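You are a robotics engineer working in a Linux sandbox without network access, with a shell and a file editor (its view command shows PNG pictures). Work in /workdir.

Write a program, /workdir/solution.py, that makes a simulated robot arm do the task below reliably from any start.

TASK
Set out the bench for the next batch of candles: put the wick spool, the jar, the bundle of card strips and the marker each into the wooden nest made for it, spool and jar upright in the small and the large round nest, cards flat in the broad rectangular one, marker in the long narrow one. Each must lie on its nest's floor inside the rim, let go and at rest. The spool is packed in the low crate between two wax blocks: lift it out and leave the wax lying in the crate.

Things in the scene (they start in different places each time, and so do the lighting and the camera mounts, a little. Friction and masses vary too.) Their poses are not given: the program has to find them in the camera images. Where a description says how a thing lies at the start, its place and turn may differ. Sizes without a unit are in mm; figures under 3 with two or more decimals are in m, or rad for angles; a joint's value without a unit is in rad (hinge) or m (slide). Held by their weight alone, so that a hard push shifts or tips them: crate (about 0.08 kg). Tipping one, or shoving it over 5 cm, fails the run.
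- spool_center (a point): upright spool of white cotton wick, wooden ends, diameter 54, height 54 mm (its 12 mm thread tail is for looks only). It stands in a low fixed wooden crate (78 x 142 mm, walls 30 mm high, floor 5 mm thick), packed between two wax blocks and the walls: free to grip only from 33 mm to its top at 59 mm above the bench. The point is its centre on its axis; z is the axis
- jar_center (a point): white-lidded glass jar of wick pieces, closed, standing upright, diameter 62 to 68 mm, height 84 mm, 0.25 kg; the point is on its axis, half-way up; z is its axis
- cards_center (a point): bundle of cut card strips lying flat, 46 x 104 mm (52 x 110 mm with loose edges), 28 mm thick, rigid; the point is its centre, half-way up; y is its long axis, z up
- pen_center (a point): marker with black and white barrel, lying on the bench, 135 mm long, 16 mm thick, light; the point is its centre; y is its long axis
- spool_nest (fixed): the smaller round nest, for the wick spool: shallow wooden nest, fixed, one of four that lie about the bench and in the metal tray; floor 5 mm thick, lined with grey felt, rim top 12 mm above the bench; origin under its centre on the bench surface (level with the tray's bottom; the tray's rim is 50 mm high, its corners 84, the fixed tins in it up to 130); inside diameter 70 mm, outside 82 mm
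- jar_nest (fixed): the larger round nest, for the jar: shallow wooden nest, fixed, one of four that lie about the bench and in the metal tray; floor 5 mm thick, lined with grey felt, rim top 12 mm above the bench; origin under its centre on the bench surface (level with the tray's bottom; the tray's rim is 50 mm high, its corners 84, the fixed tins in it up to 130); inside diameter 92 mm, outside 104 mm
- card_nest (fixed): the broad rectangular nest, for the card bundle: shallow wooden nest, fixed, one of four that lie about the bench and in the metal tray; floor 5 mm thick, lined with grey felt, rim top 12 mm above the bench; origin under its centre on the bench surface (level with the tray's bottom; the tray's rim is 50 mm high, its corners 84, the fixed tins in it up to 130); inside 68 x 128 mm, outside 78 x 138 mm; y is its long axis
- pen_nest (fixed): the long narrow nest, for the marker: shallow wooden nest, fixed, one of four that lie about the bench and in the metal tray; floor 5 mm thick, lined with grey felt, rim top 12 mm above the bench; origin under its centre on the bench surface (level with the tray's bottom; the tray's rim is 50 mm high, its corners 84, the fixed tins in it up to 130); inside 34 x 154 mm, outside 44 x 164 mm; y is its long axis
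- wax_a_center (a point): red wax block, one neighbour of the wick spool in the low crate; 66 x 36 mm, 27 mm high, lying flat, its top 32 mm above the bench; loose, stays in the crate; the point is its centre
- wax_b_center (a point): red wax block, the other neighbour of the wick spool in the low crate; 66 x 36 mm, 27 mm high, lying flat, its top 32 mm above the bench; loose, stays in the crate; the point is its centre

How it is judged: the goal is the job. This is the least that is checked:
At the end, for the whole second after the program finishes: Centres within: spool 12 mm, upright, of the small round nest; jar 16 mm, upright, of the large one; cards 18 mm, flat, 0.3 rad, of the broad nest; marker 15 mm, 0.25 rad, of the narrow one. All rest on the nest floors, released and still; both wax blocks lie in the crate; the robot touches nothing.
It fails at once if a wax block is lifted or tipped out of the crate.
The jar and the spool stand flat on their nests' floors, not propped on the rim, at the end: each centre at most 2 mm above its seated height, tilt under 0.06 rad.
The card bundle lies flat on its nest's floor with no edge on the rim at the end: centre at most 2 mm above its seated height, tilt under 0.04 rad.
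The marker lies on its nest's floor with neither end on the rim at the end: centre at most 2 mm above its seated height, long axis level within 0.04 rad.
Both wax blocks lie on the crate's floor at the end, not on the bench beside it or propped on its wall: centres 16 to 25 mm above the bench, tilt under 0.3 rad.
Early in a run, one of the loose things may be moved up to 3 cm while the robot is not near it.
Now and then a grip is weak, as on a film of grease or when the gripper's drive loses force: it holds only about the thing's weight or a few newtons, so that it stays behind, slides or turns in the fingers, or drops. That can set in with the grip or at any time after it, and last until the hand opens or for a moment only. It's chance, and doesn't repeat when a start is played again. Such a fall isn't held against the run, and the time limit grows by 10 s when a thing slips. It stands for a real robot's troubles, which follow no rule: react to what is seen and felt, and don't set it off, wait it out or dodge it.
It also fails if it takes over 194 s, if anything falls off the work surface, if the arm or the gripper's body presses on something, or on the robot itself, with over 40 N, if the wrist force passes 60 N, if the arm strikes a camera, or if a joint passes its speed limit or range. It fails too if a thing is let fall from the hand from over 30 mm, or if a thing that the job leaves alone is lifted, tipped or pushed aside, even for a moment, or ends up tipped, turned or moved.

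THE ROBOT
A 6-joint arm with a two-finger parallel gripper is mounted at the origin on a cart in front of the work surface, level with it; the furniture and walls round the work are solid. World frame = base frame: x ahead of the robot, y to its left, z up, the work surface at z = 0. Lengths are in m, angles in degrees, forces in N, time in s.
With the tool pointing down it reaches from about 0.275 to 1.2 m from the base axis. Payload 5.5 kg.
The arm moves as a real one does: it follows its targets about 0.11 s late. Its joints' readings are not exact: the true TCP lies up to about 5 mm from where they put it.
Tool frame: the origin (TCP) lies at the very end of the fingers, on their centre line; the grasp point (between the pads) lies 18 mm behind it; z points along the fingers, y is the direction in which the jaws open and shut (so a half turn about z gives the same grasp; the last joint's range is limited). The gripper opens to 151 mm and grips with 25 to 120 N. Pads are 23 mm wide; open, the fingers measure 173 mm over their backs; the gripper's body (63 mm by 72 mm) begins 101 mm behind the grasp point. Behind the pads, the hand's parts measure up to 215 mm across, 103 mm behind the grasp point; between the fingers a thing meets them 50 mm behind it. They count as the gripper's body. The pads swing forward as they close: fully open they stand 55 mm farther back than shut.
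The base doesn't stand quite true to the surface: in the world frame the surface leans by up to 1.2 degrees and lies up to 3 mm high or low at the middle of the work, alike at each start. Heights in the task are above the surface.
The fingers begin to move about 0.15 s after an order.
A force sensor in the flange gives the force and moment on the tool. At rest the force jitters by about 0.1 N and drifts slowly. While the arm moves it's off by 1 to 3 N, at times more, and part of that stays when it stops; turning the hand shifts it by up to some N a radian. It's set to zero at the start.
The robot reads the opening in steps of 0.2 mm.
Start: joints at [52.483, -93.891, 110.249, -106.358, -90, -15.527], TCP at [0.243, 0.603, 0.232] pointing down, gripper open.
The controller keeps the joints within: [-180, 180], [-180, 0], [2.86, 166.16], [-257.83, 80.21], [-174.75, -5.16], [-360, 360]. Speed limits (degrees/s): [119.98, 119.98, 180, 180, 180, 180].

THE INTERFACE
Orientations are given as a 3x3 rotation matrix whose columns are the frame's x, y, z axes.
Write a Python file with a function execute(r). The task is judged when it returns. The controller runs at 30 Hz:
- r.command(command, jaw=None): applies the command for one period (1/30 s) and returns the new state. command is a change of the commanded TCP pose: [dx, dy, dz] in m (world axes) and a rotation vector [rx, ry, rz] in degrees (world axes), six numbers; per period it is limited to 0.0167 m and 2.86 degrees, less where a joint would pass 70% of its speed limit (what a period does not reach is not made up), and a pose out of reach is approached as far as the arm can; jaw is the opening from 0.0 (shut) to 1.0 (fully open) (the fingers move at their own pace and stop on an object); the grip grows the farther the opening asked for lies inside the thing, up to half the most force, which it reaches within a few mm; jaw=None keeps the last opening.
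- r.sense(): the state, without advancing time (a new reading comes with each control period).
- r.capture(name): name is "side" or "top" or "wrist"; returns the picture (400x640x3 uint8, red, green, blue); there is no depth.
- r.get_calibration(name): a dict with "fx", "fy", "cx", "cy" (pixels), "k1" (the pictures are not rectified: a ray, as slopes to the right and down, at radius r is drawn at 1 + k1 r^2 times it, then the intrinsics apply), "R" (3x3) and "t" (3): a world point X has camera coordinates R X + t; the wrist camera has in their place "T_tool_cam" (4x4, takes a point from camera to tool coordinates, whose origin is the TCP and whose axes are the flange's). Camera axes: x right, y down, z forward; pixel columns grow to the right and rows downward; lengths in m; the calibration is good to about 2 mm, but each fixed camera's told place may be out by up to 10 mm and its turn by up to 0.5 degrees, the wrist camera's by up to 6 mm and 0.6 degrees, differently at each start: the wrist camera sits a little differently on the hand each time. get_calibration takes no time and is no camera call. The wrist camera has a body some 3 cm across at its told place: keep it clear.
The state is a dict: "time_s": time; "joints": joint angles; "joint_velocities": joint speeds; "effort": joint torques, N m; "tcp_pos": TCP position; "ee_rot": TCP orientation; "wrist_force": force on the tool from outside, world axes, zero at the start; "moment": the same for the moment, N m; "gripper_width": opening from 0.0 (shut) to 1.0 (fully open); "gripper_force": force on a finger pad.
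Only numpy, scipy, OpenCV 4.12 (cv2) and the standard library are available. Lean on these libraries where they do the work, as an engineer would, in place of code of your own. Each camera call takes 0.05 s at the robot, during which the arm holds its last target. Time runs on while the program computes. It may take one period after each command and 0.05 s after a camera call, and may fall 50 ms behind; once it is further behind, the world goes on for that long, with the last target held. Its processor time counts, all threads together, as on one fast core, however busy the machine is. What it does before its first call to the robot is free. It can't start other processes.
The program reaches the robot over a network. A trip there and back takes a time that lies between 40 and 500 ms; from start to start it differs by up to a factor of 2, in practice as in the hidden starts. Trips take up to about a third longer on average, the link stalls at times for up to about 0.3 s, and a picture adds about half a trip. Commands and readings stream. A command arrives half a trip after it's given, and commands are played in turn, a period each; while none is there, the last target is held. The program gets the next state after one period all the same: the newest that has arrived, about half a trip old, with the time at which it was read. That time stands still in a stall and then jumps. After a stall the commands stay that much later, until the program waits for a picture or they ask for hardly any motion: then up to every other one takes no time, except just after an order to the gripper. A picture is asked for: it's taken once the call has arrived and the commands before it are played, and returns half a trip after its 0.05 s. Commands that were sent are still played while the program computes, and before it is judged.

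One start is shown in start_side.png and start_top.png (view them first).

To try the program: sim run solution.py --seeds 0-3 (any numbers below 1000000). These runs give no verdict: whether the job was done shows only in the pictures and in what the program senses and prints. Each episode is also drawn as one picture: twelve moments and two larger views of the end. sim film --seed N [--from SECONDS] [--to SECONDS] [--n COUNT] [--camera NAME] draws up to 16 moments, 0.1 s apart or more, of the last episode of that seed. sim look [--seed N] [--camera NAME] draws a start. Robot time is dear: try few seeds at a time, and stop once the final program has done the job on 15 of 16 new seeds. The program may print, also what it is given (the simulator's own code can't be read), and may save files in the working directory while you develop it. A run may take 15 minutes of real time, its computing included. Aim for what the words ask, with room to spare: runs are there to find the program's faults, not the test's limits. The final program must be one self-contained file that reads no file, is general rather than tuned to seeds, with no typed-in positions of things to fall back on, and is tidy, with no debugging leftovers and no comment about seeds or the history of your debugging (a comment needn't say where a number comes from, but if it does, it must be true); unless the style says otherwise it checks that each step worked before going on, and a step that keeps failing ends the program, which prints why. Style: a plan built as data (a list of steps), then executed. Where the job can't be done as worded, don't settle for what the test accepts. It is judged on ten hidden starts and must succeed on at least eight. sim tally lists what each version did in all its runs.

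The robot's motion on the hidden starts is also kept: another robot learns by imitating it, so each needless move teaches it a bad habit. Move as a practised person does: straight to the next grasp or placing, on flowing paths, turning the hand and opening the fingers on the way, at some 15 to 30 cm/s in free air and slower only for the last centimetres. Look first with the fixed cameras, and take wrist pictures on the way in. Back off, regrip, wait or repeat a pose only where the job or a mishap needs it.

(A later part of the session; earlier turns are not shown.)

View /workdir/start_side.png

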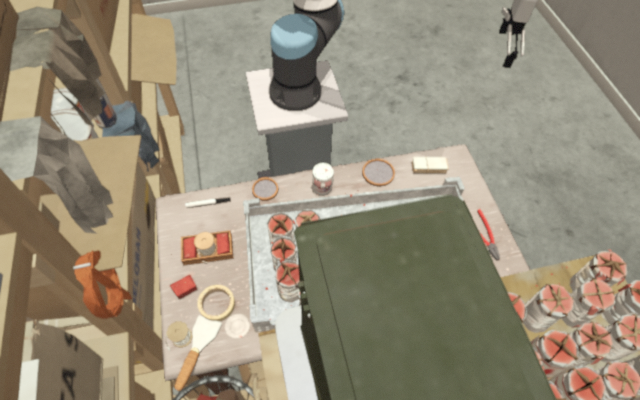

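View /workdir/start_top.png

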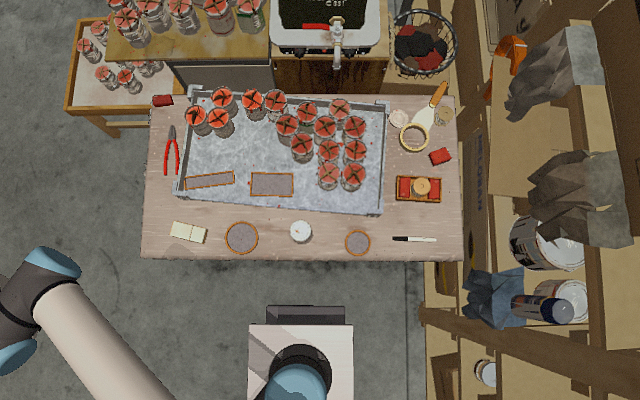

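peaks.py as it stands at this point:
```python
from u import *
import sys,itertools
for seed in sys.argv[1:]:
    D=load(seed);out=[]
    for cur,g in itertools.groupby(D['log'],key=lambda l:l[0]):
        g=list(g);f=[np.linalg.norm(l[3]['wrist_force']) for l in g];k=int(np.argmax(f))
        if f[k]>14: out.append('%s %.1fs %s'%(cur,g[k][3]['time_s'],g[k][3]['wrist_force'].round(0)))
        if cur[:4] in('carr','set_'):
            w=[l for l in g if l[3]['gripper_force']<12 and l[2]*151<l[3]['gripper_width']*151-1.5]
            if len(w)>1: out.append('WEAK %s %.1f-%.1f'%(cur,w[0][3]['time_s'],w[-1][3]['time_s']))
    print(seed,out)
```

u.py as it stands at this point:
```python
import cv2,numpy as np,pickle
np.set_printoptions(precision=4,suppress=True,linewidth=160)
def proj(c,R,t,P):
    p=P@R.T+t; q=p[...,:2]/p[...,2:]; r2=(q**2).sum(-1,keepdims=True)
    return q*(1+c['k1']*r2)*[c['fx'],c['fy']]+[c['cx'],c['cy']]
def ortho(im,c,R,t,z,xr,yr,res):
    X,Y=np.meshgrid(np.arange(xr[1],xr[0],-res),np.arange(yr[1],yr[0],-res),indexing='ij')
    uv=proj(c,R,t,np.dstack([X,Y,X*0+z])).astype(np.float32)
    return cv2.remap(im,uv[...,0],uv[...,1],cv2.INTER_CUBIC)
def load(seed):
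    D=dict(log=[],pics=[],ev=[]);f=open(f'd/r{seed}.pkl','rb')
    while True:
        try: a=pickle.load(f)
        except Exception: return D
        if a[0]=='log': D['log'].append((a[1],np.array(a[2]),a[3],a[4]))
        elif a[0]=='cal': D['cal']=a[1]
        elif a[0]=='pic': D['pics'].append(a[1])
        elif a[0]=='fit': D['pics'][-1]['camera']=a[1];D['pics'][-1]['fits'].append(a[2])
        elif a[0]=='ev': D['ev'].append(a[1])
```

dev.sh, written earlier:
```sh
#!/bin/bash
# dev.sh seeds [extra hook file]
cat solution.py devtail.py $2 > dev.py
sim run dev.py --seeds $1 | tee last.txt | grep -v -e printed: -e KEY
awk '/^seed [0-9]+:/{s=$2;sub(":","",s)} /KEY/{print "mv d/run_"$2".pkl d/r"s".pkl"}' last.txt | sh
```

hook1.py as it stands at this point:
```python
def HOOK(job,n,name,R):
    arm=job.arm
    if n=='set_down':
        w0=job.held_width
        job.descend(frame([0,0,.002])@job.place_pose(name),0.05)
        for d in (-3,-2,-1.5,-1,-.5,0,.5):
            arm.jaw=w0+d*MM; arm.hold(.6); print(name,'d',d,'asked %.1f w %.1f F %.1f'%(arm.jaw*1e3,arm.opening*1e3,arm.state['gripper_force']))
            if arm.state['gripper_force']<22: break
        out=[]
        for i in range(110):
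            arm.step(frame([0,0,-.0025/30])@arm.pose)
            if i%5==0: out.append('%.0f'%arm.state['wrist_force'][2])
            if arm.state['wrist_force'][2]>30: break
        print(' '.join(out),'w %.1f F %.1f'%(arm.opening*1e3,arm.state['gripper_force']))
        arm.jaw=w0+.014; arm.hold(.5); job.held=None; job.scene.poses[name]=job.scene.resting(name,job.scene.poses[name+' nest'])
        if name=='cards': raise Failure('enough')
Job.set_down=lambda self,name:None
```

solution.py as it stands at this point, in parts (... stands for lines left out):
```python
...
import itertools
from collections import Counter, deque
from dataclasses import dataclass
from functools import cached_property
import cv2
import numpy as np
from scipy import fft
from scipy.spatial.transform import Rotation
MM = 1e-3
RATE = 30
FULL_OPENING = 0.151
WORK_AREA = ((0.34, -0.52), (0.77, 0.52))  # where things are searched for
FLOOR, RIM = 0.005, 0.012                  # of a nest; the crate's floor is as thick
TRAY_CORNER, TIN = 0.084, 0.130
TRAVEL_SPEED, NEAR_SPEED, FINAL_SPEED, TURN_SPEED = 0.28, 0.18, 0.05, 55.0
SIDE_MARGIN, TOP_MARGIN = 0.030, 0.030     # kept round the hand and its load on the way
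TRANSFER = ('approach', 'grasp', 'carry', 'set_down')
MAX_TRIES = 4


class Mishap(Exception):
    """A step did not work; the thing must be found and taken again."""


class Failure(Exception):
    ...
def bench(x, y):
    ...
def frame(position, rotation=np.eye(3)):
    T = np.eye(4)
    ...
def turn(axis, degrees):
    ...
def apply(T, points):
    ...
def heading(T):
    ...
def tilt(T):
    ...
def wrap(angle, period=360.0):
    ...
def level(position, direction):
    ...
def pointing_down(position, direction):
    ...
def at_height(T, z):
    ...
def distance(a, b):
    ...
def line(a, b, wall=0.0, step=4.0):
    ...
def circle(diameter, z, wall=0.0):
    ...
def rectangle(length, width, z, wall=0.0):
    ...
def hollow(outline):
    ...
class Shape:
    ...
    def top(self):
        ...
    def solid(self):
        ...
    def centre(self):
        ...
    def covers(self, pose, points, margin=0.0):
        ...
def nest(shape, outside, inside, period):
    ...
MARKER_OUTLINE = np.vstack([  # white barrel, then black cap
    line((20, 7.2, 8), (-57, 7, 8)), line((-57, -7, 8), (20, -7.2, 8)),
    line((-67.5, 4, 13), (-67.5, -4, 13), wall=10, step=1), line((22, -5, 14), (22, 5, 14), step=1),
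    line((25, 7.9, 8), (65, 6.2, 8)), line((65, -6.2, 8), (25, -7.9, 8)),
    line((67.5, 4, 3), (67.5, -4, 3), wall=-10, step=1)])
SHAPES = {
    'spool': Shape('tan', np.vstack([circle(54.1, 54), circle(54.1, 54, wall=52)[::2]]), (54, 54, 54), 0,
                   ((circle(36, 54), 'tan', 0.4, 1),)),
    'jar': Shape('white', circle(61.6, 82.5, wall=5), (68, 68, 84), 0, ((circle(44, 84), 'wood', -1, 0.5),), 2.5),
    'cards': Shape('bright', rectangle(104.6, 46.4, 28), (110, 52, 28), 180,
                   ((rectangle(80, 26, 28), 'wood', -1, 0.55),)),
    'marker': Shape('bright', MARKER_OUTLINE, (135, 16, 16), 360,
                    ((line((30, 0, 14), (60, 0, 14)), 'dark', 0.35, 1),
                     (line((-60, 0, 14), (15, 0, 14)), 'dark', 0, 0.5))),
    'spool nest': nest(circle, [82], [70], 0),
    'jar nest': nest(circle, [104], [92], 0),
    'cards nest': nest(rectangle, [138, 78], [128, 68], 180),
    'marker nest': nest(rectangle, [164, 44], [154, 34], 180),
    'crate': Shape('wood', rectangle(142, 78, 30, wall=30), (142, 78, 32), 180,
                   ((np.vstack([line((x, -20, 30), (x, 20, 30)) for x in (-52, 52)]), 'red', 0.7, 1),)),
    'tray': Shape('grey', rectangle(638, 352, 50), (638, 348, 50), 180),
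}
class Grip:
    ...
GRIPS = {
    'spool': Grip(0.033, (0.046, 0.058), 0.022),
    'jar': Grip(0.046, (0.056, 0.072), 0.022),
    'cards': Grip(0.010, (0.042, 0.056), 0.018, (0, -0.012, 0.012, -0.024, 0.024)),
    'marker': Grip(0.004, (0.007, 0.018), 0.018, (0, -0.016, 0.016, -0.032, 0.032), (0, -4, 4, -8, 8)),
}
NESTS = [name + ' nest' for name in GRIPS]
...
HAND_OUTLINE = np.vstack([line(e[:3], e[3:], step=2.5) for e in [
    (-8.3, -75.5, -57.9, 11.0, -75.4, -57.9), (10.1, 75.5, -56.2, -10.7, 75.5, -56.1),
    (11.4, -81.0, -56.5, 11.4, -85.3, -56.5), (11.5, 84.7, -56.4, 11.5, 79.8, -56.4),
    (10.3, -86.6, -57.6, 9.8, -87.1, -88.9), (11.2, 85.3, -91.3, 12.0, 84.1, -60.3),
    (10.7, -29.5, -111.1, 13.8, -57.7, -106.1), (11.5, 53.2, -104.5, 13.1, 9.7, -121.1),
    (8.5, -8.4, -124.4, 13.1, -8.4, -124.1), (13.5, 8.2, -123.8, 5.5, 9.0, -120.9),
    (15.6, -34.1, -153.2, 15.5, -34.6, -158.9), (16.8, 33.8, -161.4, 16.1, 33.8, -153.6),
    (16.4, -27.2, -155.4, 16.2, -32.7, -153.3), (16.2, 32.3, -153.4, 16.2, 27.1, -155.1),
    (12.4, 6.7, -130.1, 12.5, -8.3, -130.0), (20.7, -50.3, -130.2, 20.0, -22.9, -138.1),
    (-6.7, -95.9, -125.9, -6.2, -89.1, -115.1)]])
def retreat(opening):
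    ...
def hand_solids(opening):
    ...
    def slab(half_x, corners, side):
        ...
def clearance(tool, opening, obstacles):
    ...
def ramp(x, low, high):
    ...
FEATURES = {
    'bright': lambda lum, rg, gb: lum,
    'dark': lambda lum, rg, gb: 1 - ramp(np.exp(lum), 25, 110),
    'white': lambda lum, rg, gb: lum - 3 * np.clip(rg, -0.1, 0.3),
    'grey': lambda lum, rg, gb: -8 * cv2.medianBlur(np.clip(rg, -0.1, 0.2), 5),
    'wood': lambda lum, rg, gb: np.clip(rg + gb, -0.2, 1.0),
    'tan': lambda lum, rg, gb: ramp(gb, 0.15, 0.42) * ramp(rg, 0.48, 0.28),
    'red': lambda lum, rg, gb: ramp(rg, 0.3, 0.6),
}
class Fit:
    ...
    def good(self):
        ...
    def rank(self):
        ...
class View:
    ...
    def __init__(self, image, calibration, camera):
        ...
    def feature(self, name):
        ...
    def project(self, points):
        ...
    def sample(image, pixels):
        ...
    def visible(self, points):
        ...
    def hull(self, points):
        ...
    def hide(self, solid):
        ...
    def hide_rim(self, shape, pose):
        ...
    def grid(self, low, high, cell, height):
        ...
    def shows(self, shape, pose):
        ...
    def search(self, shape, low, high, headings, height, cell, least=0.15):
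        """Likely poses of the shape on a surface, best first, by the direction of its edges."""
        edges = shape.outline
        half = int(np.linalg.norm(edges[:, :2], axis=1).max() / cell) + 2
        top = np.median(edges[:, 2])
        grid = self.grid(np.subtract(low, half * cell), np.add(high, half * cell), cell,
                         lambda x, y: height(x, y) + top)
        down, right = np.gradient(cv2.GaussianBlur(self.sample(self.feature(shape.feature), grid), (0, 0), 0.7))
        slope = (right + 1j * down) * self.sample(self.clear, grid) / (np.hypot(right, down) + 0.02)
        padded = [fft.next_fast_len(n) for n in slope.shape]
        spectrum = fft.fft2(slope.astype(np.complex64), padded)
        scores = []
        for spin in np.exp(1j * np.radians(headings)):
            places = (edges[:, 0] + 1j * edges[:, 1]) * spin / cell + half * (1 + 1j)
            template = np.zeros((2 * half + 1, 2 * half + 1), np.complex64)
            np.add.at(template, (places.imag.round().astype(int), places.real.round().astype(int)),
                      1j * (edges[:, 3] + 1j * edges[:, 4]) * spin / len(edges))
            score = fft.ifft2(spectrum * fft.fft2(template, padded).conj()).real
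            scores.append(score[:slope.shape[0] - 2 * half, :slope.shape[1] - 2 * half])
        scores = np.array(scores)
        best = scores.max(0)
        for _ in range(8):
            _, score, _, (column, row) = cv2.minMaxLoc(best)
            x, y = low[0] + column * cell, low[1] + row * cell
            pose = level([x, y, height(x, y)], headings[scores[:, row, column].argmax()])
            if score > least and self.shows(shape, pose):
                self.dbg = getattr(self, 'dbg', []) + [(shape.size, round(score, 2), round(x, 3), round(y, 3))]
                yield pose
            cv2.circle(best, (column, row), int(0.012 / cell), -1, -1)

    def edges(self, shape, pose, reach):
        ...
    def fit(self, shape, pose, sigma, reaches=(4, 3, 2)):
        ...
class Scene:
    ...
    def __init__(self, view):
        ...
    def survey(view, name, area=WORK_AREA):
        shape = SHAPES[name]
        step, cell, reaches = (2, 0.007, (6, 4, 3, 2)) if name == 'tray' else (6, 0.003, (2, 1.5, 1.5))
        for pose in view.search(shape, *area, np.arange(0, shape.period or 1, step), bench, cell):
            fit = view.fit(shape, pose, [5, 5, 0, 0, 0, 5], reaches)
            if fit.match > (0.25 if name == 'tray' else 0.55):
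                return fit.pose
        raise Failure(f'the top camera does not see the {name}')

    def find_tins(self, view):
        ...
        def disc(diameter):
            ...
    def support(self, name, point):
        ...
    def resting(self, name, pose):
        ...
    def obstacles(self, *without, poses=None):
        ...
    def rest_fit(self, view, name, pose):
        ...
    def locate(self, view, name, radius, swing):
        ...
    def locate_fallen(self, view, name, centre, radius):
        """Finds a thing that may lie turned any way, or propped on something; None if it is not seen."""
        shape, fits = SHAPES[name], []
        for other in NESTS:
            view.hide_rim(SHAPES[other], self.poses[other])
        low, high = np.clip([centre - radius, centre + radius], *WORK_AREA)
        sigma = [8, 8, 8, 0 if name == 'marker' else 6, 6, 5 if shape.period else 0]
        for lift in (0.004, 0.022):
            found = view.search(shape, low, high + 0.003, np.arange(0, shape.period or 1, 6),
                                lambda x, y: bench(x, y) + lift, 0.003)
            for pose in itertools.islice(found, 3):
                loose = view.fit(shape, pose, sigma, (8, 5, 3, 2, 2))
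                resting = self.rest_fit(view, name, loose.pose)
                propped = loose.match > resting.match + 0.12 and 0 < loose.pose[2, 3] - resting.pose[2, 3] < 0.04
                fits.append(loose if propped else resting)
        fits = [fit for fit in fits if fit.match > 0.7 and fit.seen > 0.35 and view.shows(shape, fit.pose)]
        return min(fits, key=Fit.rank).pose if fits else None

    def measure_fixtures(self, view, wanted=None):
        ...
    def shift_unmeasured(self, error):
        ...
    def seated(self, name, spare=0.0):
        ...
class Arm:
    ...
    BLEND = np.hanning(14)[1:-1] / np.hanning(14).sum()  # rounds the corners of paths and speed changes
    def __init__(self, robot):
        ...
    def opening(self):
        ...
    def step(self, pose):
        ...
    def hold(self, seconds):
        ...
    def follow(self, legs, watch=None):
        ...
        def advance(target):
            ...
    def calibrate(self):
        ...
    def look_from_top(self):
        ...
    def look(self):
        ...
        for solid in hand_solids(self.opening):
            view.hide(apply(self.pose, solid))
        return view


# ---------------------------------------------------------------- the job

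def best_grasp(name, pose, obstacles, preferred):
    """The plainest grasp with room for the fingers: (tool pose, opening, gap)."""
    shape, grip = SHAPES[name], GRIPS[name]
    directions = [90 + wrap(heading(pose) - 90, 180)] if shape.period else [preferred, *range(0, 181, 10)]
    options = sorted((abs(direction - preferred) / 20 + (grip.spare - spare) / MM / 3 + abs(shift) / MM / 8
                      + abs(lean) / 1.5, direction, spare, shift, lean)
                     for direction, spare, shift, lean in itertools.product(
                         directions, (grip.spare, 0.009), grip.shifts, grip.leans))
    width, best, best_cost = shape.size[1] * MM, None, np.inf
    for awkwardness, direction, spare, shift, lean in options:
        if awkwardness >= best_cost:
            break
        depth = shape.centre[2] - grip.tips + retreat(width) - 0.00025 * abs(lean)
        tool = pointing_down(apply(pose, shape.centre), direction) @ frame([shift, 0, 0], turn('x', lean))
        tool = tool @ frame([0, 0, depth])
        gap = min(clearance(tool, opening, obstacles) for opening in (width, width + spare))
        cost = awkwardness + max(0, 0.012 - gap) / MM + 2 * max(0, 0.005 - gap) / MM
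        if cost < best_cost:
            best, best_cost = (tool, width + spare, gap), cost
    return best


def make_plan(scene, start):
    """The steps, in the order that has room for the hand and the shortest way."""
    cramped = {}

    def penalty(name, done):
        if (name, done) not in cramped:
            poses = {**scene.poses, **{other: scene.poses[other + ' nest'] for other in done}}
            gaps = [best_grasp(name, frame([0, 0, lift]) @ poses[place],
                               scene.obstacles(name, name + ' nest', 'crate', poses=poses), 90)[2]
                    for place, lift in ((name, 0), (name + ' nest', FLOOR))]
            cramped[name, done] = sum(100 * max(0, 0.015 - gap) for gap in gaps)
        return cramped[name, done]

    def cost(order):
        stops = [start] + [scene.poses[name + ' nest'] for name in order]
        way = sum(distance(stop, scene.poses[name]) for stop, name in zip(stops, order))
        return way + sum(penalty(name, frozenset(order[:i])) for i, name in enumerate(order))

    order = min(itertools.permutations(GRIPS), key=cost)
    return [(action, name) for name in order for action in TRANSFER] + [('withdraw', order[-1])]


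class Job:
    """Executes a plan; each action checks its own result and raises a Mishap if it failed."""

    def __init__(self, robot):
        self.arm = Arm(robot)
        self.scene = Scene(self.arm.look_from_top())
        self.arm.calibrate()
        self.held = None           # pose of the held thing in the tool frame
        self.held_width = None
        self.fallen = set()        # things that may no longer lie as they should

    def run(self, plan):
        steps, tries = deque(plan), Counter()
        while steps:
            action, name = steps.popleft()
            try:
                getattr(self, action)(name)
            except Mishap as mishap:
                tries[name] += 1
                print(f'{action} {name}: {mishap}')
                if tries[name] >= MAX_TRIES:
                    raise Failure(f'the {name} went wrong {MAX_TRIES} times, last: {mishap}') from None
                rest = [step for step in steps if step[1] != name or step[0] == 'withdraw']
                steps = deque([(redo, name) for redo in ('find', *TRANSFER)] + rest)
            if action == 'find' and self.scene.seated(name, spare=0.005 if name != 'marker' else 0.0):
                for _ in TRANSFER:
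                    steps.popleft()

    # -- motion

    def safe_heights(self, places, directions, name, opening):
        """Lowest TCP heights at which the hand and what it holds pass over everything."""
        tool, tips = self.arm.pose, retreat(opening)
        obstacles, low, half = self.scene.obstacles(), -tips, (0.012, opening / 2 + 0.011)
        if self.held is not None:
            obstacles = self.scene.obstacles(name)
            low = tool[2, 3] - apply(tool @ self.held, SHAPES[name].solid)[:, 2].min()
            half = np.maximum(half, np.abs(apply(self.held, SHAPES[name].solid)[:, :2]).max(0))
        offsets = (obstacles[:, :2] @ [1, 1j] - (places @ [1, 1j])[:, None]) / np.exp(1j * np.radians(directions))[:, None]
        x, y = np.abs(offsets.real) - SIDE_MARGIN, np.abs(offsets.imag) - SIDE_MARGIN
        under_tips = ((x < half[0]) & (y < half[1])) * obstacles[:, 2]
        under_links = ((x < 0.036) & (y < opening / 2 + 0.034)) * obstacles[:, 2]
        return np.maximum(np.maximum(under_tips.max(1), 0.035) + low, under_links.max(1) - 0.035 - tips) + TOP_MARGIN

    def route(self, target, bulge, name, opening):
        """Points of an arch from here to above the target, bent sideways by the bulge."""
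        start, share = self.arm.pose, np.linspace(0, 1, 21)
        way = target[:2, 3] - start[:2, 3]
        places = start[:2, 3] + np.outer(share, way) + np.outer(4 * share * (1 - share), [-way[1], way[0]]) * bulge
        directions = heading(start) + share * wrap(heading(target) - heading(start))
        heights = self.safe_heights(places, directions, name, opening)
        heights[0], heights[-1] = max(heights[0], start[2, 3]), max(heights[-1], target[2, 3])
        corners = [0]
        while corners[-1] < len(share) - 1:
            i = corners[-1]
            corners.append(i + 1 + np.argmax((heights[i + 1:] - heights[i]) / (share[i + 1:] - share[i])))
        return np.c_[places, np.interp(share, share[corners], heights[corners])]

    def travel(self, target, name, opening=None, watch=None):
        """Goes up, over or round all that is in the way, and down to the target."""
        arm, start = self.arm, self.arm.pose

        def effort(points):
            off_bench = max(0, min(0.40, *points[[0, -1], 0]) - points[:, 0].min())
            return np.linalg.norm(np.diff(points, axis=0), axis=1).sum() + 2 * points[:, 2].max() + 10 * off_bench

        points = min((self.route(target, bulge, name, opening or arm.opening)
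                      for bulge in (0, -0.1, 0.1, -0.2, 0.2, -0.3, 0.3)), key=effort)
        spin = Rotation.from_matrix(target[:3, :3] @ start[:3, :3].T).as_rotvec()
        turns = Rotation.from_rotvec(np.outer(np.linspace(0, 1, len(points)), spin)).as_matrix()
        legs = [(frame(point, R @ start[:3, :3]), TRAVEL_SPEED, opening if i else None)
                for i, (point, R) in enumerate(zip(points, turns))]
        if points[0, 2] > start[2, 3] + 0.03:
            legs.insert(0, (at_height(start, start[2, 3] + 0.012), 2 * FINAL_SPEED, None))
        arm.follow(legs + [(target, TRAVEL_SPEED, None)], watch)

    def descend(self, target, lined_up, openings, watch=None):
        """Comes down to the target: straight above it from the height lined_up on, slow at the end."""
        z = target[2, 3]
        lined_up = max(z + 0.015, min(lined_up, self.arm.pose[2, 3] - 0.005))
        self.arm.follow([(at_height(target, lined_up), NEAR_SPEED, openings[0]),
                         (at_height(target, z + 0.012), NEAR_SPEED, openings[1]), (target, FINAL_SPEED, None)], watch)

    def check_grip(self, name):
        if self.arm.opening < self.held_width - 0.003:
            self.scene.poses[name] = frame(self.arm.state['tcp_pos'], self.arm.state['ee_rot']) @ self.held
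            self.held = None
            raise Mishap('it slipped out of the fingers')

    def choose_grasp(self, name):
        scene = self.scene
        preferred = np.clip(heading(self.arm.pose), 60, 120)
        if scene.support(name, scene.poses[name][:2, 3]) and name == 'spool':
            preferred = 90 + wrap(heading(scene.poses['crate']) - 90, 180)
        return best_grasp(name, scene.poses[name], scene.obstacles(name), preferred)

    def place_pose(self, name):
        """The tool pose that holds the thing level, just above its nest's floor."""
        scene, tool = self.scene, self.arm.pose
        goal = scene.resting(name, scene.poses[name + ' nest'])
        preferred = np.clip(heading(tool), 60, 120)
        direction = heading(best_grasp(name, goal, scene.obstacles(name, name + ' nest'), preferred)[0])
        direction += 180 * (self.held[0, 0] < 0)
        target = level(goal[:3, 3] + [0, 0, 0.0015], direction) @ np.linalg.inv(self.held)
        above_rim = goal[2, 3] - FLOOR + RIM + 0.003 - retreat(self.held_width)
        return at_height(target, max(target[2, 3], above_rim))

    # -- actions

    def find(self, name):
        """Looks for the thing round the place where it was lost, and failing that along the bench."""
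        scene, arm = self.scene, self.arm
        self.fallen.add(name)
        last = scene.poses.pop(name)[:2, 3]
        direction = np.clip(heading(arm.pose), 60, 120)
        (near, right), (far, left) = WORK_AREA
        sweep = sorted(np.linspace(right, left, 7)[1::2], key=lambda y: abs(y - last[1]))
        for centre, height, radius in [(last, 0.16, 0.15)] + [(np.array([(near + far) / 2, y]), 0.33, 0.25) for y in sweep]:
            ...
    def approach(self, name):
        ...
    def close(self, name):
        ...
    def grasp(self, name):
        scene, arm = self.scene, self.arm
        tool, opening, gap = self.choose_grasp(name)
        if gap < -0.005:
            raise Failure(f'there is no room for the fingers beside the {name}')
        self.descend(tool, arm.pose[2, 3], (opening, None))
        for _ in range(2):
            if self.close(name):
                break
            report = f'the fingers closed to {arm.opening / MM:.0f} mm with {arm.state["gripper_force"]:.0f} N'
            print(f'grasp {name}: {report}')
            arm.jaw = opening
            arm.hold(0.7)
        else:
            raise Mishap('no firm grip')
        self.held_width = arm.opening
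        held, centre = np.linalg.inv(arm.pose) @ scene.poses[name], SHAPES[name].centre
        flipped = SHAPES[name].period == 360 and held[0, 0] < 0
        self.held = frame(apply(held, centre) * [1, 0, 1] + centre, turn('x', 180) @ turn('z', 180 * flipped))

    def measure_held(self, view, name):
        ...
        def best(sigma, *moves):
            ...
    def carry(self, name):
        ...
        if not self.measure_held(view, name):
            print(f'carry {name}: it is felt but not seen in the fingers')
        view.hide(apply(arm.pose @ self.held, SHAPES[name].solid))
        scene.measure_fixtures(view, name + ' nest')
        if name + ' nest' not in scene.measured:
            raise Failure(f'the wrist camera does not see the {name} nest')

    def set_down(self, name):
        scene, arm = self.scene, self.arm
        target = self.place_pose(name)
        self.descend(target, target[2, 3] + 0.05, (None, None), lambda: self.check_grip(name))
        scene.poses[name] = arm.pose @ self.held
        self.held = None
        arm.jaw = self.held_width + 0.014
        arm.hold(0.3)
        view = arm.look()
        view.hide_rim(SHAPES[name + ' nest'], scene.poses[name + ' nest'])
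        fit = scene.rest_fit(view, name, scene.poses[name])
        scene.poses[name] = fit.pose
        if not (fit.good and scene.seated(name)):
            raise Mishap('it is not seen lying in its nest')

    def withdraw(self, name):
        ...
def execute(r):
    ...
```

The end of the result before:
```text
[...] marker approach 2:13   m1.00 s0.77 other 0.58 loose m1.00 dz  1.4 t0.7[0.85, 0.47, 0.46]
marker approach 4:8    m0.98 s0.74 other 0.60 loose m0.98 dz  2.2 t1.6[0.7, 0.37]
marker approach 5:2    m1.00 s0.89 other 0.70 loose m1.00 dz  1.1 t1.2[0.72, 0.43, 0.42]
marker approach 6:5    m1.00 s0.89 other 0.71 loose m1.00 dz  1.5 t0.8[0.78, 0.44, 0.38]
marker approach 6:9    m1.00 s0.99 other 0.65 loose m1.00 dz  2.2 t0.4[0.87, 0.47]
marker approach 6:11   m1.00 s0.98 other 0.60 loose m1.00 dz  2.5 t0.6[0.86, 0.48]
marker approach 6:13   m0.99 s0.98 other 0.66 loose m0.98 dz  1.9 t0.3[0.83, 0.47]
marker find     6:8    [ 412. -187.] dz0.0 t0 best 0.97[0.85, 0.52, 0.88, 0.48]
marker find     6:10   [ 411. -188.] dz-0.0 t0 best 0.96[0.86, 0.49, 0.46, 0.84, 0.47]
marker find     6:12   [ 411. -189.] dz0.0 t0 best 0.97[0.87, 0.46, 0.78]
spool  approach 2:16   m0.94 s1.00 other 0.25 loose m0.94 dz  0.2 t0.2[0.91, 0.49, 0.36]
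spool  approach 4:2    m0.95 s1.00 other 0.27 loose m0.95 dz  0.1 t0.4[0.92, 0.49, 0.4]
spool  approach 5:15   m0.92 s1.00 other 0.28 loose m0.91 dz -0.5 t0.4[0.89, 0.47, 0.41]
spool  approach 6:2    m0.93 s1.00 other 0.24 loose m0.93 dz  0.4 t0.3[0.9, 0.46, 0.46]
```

```bash
cd /workdir; python3 - <<'E'
exec(open('ed.py').read())
between("                self.dbg =","                yield pose","")
rep("else (6, 0.003, (2, 1.5, 1.5))","else (4, 0.003, (2, 1.5, 1.5))")
rep("lambda x, y: bench(x, y) + lift, 0.003)","lambda x, y: bench(x, y) + lift, 0.003, least=0.4)")
rep("fit.match > 0.7 and fit.seen > 0.35","fit.match > 0.78 and fit.seen > 0.35")
between("    def place_pose(","    # -- actions",'''    def place_pose(self, name):
        """The tool pose that holds the thing level, just above its nest's floor, with room for the hand."""
        scene, shape = self.scene, SHAPES[name]
        goal = scene.resting(name, scene.poses[name + ' nest'])
        obstacles = scene.obstacles(name, name + ' nest')
        preferred = np.clip(heading(self.arm.pose), 60, 120)
        above_rim = goal[2, 3] - FLOOR + RIM + 0.003 - retreat(self.held_width)
        options = []
        for direction, aside in itertools.product(directions(shape, goal, preferred), (0, -0.003, 0.003)):
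            thing = level(goal[:3, 3], direction + 180 * (self.held[0, 0] < 0)) @ frame([0, aside, 0.0015])
            tool = thing @ np.linalg.inv(self.held)
            tool = at_height(tool, max(tool[2, 3], above_rim))
            gap = clearance(tool, self.held_width + RELEASE, obstacles)
            options.append((abs(direction - preferred) / 20 + abs(aside) / MM * 1.5 + crampedness(gap), tool))
        return min(options, key=lambda option: option[0])[1]

''')
rep("def best_grasp(",'''def directions(shape, pose, preferred):
    """Headings of the hand that suit the thing; all keep the camera away from the shelves on the right."""
    return [90 + wrap(heading(pose) - 90, 180)] if shape.period else [preferred, *range(0, 181, 10)]


def crampedness(gap):
    return (max(0, 0.012 - gap) + 2 * max(0, 0.005 - gap)) / MM


def best_grasp(''')
rep("    directions = [90 + wrap(heading(pose) - 90, 180)] if shape.period else [preferred, *range(0, 181, 10)]\n    options","    options")
rep("directions, (grip.spare, 0.009)","directions(shape, pose, preferred), (grip.spare, 0.009)")
rep("awkwardness + max(0, 0.012 - gap) / MM + 2 * max(0, 0.005 - gap) / MM","awkwardness + crampedness(gap)")
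rep("def safe_heights(self, places, directions,","def safe_heights(self, places, headings,")
rep("np.radians(directions))","np.radians(headings))")
rep("        directions = heading(start) + share","        headings = heading(start) + share")
rep("self.safe_heights(places, directions,","self.safe_heights(places, headings,")
rep("arm.jaw = self.held_width + 0.014","arm.jaw = self.held_width + RELEASE")
rep("MAX_TRIES = 4","RELEASE = 0.012                            # how far the fingers open to let go\nMAX_TRIES = 4")
save()
E
cat > hook1.py <<'E'
def HOOK(job,n,name,R):
    arm=job.arm
    if n=='set_down':
        w0=job.held_width; T=job.place_pose(name)
        job.descend(T,T[2,3]+.05,(None,w0+{'spool':.0016,'cards':.0018,'jar':.002,'marker':.0028}[name])); arm.hold(.4)
        out=['F %.1f:'%arm.state['gripper_force']]
        if name!='marker':
          for i in range(100):
            arm.step(frame([0,0,-.0025/30])@arm.pose)
            if i%6==0: out.append('%.0f'%arm.state['wrist_force'][2])
            if arm.state['wrist_force'][2]>36 or name=='cards' and i>50: break
        print(name,' '.join(out),'w %.1f F %.1f'%(arm.opening*1e3,arm.state['gripper_force']))
        arm.jaw=w0+.014; arm.hold(.5); job.held=None; job.scene.poses[name]=job.scene.resting(name,job.scene.poses[name+' nest'])
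Job.set_down=lambda self,name:None
E
./dev.sh 8 hook1.py
```

```text
seed 8: ran (43.47 s, 1.01 s of it while the program computed)
  peaks (forces smoothed over 0.04 s; joint_speed as a share of its limit): {'wrist_N': 42.77, 'joint_speed': 0.31}
    spool F 16.5: -0 -0 -0 -0 2 8 15 21 28 33 w 53.3 F 19.0
    marker F 33.5: w 12.4 F 33.5
    cards F 10.7: -0 -0 -0 -0 -0 7 13 21 25 w 45.8 F 13.0
    jar F 12.3: -2 -2 -2 -2 -2 -2 -2 -2 -2 -2 -2 0 7 13 20 26 28 w 64.4 F 13.4
    All four things lie in their nests.
    t=41.8
seed 8 drawn, picture: /workdir/pics/film_40_8.png
1 run
```

```bash
cd /workdir; python3 - <<'E'
exec(open('ed.py').read())
between("    def descend(","    def check_grip",'''    def descend(self, target, lined_up, opening=None, eased=None, watch=None):
        """Comes down to the target: straight above it from the height lined_up on, slow at the end."""
        z = target[2, 3]
        lined_up = max(z + 0.015, min(lined_up, self.arm.pose[2, 3] - 0.005))
        self.arm.follow([(at_height(target, lined_up), NEAR_SPEED, opening),
                         (at_height(target, min(lined_up, z + 0.028)), NEAR_SPEED, None),
                         (at_height(target, z + 0.012), NEAR_SPEED, eased), (target, FINAL_SPEED, None)], watch)

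''')
rep("arm.pose[2, 3], (opening, None))","arm.pose[2, 3], opening)")
rep("""        self.descend(target, target[2, 3] + 0.05, (None, None), lambda: self.check_grip(name))
""","""        surplus = arm.state['gripper_force'] - EASED_GRIP
        eased = arm.opening + surplus / PAD_STIFFNESS if surplus > 0 else None
        self.descend(target, target[2, 3] + 0.05, eased=eased, watch=lambda: self.check_grip(name))
""")
rep("""    def set_down(self, name):
""",'''    def set_down(self, name):
        """Lowers the thing, easing the grip so that it slides if it lands early, and lets go."""
''')
rep("MAX_TRIES = 4","EASED_GRIP, PAD_STIFFNESS = 15.0, 28e3     # N, N/m\nMAX_TRIES = 4")
save()
E
./dev.sh 7-14 | grep -v drawn; python3 peaks.py 7 8 9 10 11 12 13 14
```

```text
seed 7: ran (43.11 s, 1.3 s of it while the program computed)
  peaks (forces smoothed over 0.04 s; joint_speed as a share of its limit): {'wrist_N': 16.6, 'joint_speed': 0.31}
    carry marker: it slipped out of the fingers
    All four things lie in their nests.
    t=41.5
seed 8: ran (35.27 s, 0.48 s of it while the program computed)
  peaks (forces smoothed over 0.04 s; joint_speed as a share of its limit): {'wrist_N': 19.14, 'joint_speed': 0.31}
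    All four things lie in their nests.
    t=33.7
seed 9: ran (35.53 s, 0.64 s of it while the program computed)
  peaks (forces smoothed over 0.04 s; joint_speed as a share of its limit): {'wrist_N': 21.53, 'joint_speed': 0.35}
    All four things lie in their nests.
    t=34.0
seed 10: ran (38.6 s, 1.03 s of it while the program computed)
  peaks (forces smoothed over 0.04 s; joint_speed as a share of its limit): {'wrist_N': 21.01, 'joint_speed': 0.34}
    All four things lie in their nests.
    t=37.1
seed 11: ran (36.41 s, 0.53 s of it while the program computed)
  peaks (forces smoothed over 0.04 s; joint_speed as a share of its limit): {'wrist_N': 17.38, 'joint_speed': 0.34}
    All four things lie in their nests.
    t=34.9
seed 12: ran (37.46 s, 0.92 s of it while the program computed)
  peaks (forces smoothed over 0.04 s; joint_speed as a share of its limit): {'wrist_N': 20.22, 'joint_speed': 0.33}
    All four things lie in their nests.
    t=35.9
seed 13: ran (39.13 s, 1.32 s of it while the program computed)
  peaks (forces smoothed over 0.04 s; joint_speed as a share of its limit): {'wrist_N': 18.66, 'joint_speed': 0.33}
    All four things lie in their nests.
    t=37.6
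seed 14: ran (38.55 s, 0.99 s of it while the program computed)
  peaks (forces smoothed over 0.04 s; joint_speed as a share of its limit): {'wrist_N': 18.42, 'joint_speed': 0.33}
    All four things lie in their nests.
    t=37.1
8 run
7 ['grasp cards 13.4s [-13.   4.  35.]', 'grasp marker 21.0s [-1.  4. 23.]', 'WEAK carry marker 21.2-21.6', 'grasp marker 25.9s [-1.  3. 22.]', 'grasp jar 35.6s [-8.  9. 37.]']
8 ['grasp marker 13.7s [-1.  4. 22.]', 'grasp jar 29.3s [-6.  1. 30.]']
9 ['grasp jar 4.9s [-6. -2. 38.]', 'grasp cards 20.7s [ 1.  2. 22.]', 'grasp marker 28.9s [-8.  8. 34.]', 'carry marker 29.0s [-2.  4. 16.]']
10 ['grasp cards 5.2s [-12.  -8.  32.]', 'grasp marker 13.6s [-2.  6. 29.]', 'carry marker 13.7s [-0.  2. 15.]', 'grasp spool 21.7s [-10.   2.  33.]', 'grasp jar 30.0s [-2. -0. 23.]']
11 ['grasp marker 12.8s [-2.  6. 24.]', 'grasp cards 22.0s [-4.  8. 38.]', 'grasp spool 29.9s [-9.  3. 33.]']
12 ['grasp marker 13.0s [-6.  4. 31.]', 'carry marker 13.2s [-2.  2. 15.]', 'grasp jar 21.4s [-8.  9. 43.]']
13 ['grasp spool 5.5s [-10.  -6.  36.]', 'grasp jar 13.7s [ 1. -1. 24.]', 'grasp marker 23.0s [-1.  5. 25.]']
14 ['grasp marker 13.7s [-1.  6. 27.]', 'grasp spool 23.3s [-5.  3. 22.]']
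```

```bash
cd /workdir; python3 replay.py 7 8 9 10 11 12 13 14; grep drawn last.txt | head -3; cp $(grep "seed 7 drawn" last.txt | awk '{print $NF}') m2.png; python3 - <<'E'
from u import *
import matplotlib
E
```

View /workdir/m2.png

```text
cards  approach 7:5    m0.99 s0.98 other 0.59 loose m0.99 dz -0.9 t2.3[]
cards  approach 8:8    m0.99 s0.96 other 0.68 loose m0.99 dz -1.3 t2.3[]
cards  approach 9:8    m0.98 s0.90 other 0.56 loose m1.00 dz -0.5 t2.4[]
cards  approach 10:2   m0.99 s0.98 other 0.76 loose m1.00 dz -0.8 t1.6[]
cards  approach 11:8   m0.90 s0.90 other 0.71 loose m0.90 dz -0.6 t2.2[]
cards  approach 12:2   m0.98 s0.92 other 0.76 loose m0.98 dz -0.8 t1.9[]
cards  approach 13:11  m0.97 s1.00 other 0.61 loose m0.98 dz -0.5 t2.4[]
cards  approach 14:2   m0.96 s0.90 other 0.71 loose m0.96 dz  0.9 t0.7[]
cards  carry    7:6    m1.00 s0.57 slide -1.0 n2 -> d[ 0.3 -0.2 -0. ] t0 
cards  carry    8:9    m1.00 s0.57 slide -1.1 n2 -> d[ 0.5 -0.2 -0. ] t0 
cards  carry    9:9    m0.92 s0.58 slide -0.8 n2 -> d[ 0.5 -0.1 -0. ] t0 
cards  carry    10:3   m0.98 s0.56 slide -1.1 n2 -> d[ 0.2 -0.2  0. ] t0 
cards  carry    11:9   m0.96 s0.58 slide -1.3 n2 -> d[ 0.5 -0.1 -0. ] t0 
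cards  carry    12:3   m0.98 s0.58 slide  0.0 n2 -> d[ 0.2 -0.2  0. ] t0 
cards  carry    13:12  m0.89 s0.63 slide -0.5 n2 -> d[ 0.6 -0.1  0. ] t0 
cards  carry    14:3   m0.97 s0.38 slide  1.8 n2 -> d[-0.2  0.  -0. ] t0 
cards  set_down 7:7    m0.95 s0.64 off[ 0.2 -0.1]  loose m0.93 dz -0.2 t0.9
cards  set_down 8:10   m0.98 s0.63 off[-0.1 -0.1]  loose m0.98 dz -0.9 t0.8
cards  set_down 9:10   m0.93 s0.60 off[-0. -0.]  loose m0.92 dz  0.0 t1.2
cards  set_down 10:4   m0.98 s0.66 off[0.2 0.1]  loose m0.98 dz  0.0 t2.0
cards  set_down 11:10  m0.81 s0.64 off[-0.1 -0.1]  loose m0.94 dz  6.7 t0.2
cards  set_down 12:4   m0.96 s0.60 off[-0.1  0.1]  loose m0.95 dz -0.9 t0.7
cards  set_down 13:13  m0.97 s0.64 off[-0.  0.]  loose m0.97 dz  0.1 t1.0
cards  set_down 14:4   m0.96 s0.51 off[0.1 0.2]  loose m1.00 dz -0.4 t1.3
jar    approach 7:13   m0.92 s1.00 other 0.61 loose m0.91 dz -0.4 t4.7[]
jar    approach 8:11   m1.00 s1.00 other 0.44 loose m1.00 dz -0.5 t2.6[]
jar    approach 9:2    m0.93 s0.86 other 0.31 loose m0.95 dz -0.7 t2.1[]
jar    approach 10:11  m1.00 s1.00 other 0.38 loose m0.98 dz -0.4 t1.1[]
jar    approach 11:2   m0.94 s1.00 other 0.45 loose m0.94 dz  2.7 t3.4[]
jar    approach 12:8   m0.94 s1.00 other 0.39 loose m1.00 dz  0.2 t3.3[]
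jar    approach 13:5   m0.86 s1.00 other 0.39 loose m0.81 dz  4.0 t5.1[]
jar    approach 14:11  m0.89 s1.00 other 0.50 loose m0.84 dz  3.2 t5.8[]
jar    carry    7:14   m0.88 s0.53 slide  3.0 n2 -> d[0.1 0.1 0. ] t0 
jar    carry    8:12   m0.91 s0.55 slide  3.7 n1 -> d[-1.5  0.1  3.7] t0 
jar    carry    9:3    m0.94 s0.53 slide  3.2 n1 -> d[-1.8  0.3  3.2] t0 
jar    carry    10:12  m0.88 s0.50 slide -3.7 n2 -> d[ 2.8 -0.2 -0. ] t0 
jar    carry    11:3   m0.94 s0.48 slide -6.1 n2 -> d[ 1.5 -0.1  0. ] t0 
jar    carry    12:9   m1.00 s0.53 slide  2.3 n2 -> d[0.7 0.2 0. ] t0 
jar    carry    13:6   m0.85 s0.53 slide  2.6 n2 -> d[0.9 0.  0. ] t0 
jar    carry    14:12  m1.00 s0.52 slide -5.4 n2 -> d[ 1.2 -0.5  0. ] t0 
jar    set_down 7:15   m0.83 s0.64 off[-1. -1.]  loose m0.81 dz  0.8 t2.5
jar    set_down 8:13   m1.00 s0.66 off[-3.3  0.9]  loose m1.00 dz -0.1 t2.1
jar    set_down 9:4    m0.98 s0.67 off[1.5 2.7]  loose m0.98 dz -0.4 t1.7
jar    set_down 10:13  m0.79 s0.67 off[ 0.3 -1.5]  loose m0.83 dz  3.7 t2.5
jar    set_down 11:4   m0.62 s0.66 off[0.2 0.5]  loose m0.90 dz  3.1 t4.6
jar    set_down 12:10  m0.95 s0.66 off[-0.7 -0.5]  loose m0.93 dz -0.3 t1.2
jar    set_down 13:7   m0.78 s0.62 off[-0.7 -1.1]  loose m0.82 dz -0.4 t1.5
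jar    set_down 14:13  m0.85 s0.62 off[-0.  -1.2]  loose m0.95 dz  4.4 t4.0
marker approach 7:8    m1.00 s1.00 other 0.51 loose m1.00 dz  2.1 t0.5[]
marker approach 7:10   m1.00 s1.00 other 0.69 loose m1.00 dz  2.1 t1.1[]
marker approach 8:5    m1.00 s0.99 other 0.65 loose m1.00 dz  0.5 t0.3[]
marker approach 9:11   m0.99 s0.88 other 0.73 loose m0.97 dz  2.6 t1.3[]
marker approach 10:5   m0.98 s0.79 other 0.74 loose m0.98 dz  1.7 t0.9[]
marker approach 11:5   m1.00 s0.88 other 0.68 loose m1.00 dz  1.3 t1.1[]
marker approach 12:5   m1.00 s0.87 other 0.68 loose m0.93 dz -4.0 t8.5[]
marker approach 13:8   m0.99 s0.94 other 0.75 loose m0.99 dz  3.8 t1.5[]
marker approach 14:5   m0.93 s0.71 other 0.44 loose m0.93 dz  2.0 t2.1[]
marker carry    7:11   m0.98 s0.76 slide -0.4 n2 -> d[ 0.7 -0.5 -0. ] t0 
marker carry    8:6    m0.96 s0.57 slide -1.9 n2 -> d[ 0.5 -0.4 -0. ] t0 
marker carry    9:12   m0.97 s0.46 slide -3.6 n2 -> d[ 0.6 -0.8 -0. ] t0 
marker carry    10:6   m0.96 s0.55 slide -1.8 n2 -> d[ 0.4 -0.6 -0. ] t0 
marker carry    11:6   m0.93 s0.55 slide -1.7 n2 -> d[ 0.5 -0.4 -0. ] t0 
marker carry    12:6   m1.00 s0.56 slide -2.0 n2 -> d[ 0.3 -0.7 -0. ] t0 
marker carry    13:9   m0.98 s0.57 slide -2.8 n2 -> d[ 1.6 -0.8 -0. ] t0 
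marker carry    14:6   m1.00 s0.55 slide -3.8 n2 -> d[ 0.3 -0.8 -0. ] t0 
marker find     7:9    [ 535. -382.] dz0.0 t0 best 0.99[]
marker set_down 7:12   m1.00 s0.86 off[-0.2 -0.1]  loose m1.00 dz  2.6 t1.7
marker set_down 8:7    m1.00 s0.70 off[-0.3  1.7]  loose m1.00 dz  1.6 t1.5
marker set_down 9:13   m0.87 s0.64 off[-0.6  1.2]  loose m0.93 dz  3.9 t2.2
marker set_down 10:7   m1.00 s0.70 off[-0.3  1.7]  loose m1.00 dz  2.3 t0.8
marker set_down 11:7   m0.98 s0.70 off[-0.2  2.3]  loose m1.00 dz  1.5 t1.2
marker set_down 12:7   m1.00 s0.70 off[-0.4  1.4]  loose m1.00 dz  2.0 t1.1
marker set_down 13:10  m0.97 s0.75 off[ 0.6 -3.7]  loose m0.98 dz  2.2 t2.9
marker set_down 14:7   m1.00 s0.70 off[-0.3  1.1]  loose m1.00 dz  4.6 t0.3
spool  approach 7:2    m0.95 s1.00 other 0.28 loose m0.94 dz  0.0 t0.3[]
spool  approach 8:2    m0.93 s1.00 other 0.30 loose m0.94 dz -0.8 t0.4[]
spool  approach 9:5    m0.96 s1.00 other 0.39 loose m0.96 dz  0.0 t0.4[]
spool  approach 10:8   m0.93 s1.00 other 0.24 loose m0.93 dz -0.3 t0.1[]
spool  approach 11:11  m0.93 s1.00 other 0.24 loose m0.93 dz  0.1 t0.1[]
spool  approach 12:11  m0.95 s1.00 other 0.31 loose m0.95 dz  0.3 t0.2[]
spool  approach 13:2   m0.94 s1.00 other 0.31 loose m0.93 dz  0.9 t0.4[]
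spool  approach 14:8   m0.94 s1.00 other 0.30 loose m0.94 dz -0.2 t0.3[]
spool  carry    7:3    m0.98 s0.61 slide  1.9 n2 -> d[ 0.5 -0.1  0. ] t0 
spool  carry    8:3    m0.98 s0.61 slide  0.7 n2 -> d[ 0.5 -0.2 -0. ] t0 
spool  carry    9:6    m0.98 s0.59 slide  0.9 n2 -> d[ 0.8 -0.3  0. ] t0 
spool  carry    10:9   m0.98 s0.61 slide -0.0 n2 -> d[ 0.5 -0.3  0. ] t0 
spool  carry    11:12  m0.97 s0.61 slide  1.7 n2 -> d[ 0.9 -0.2  0. ] t0 
spool  carry    12:12  m0.95 s0.59 slide  1.5 n2 -> d[ 0.7 -0.2  0. ] t0 
spool  carry    13:3   m0.98 s0.58 slide  0.7 n2 -> d[ 0.3 -0.2  0. ] t0 
spool  carry    14:9   m0.98 s0.59 slide  0.7 n2 -> d[ 0.6 -0.3  0. ] t0 
spool  set_down 7:4    m0.97 s0.77 off[-0.2 -0.4]  loose m0.97 dz -1.0 t0.6
spool  set_down 8:4    m0.97 s0.80 off[-0.2 -0.1]  loose m0.97 dz -0.8 t0.5
spool  set_down 9:7    m0.97 s0.78 off[-0.2 -0.3]  loose m0.97 dz -0.1 t0.6
spool  set_down 10:10  m0.97 s0.78 off[-0.2 -0.3]  loose m0.97 dz  0.0 t0.6
spool  set_down 11:13  m0.97 s0.79 off[-0.3 -0.5]  loose m0.97 dz -0.9 t0.5
spool  set_down 12:13  m0.97 s0.78 off[-0.3 -0.5]  loose m0.97 dz -0.9 t0.5
spool  set_down 13:4   m0.97 s0.77 off[-0.  -0.1]  loose m0.97 dz -0.2 t0.7
spool  set_down 14:10  m0.97 s0.78 off[-0.3 -0.4]  loose m0.97 dz -0.1 t0.6
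seed 7 drawn, picture: /workdir/pics/film_48_7.png
seed 8 drawn, picture: /workdir/pics/film_48_8.png
seed 9 drawn, picture: /workdir/pics/film_48_9.png
Traceback (most recent call last):
  File "<stdin>", line 2, in <module>
ModuleNotFoundError: No module named 'matplotlib'
```

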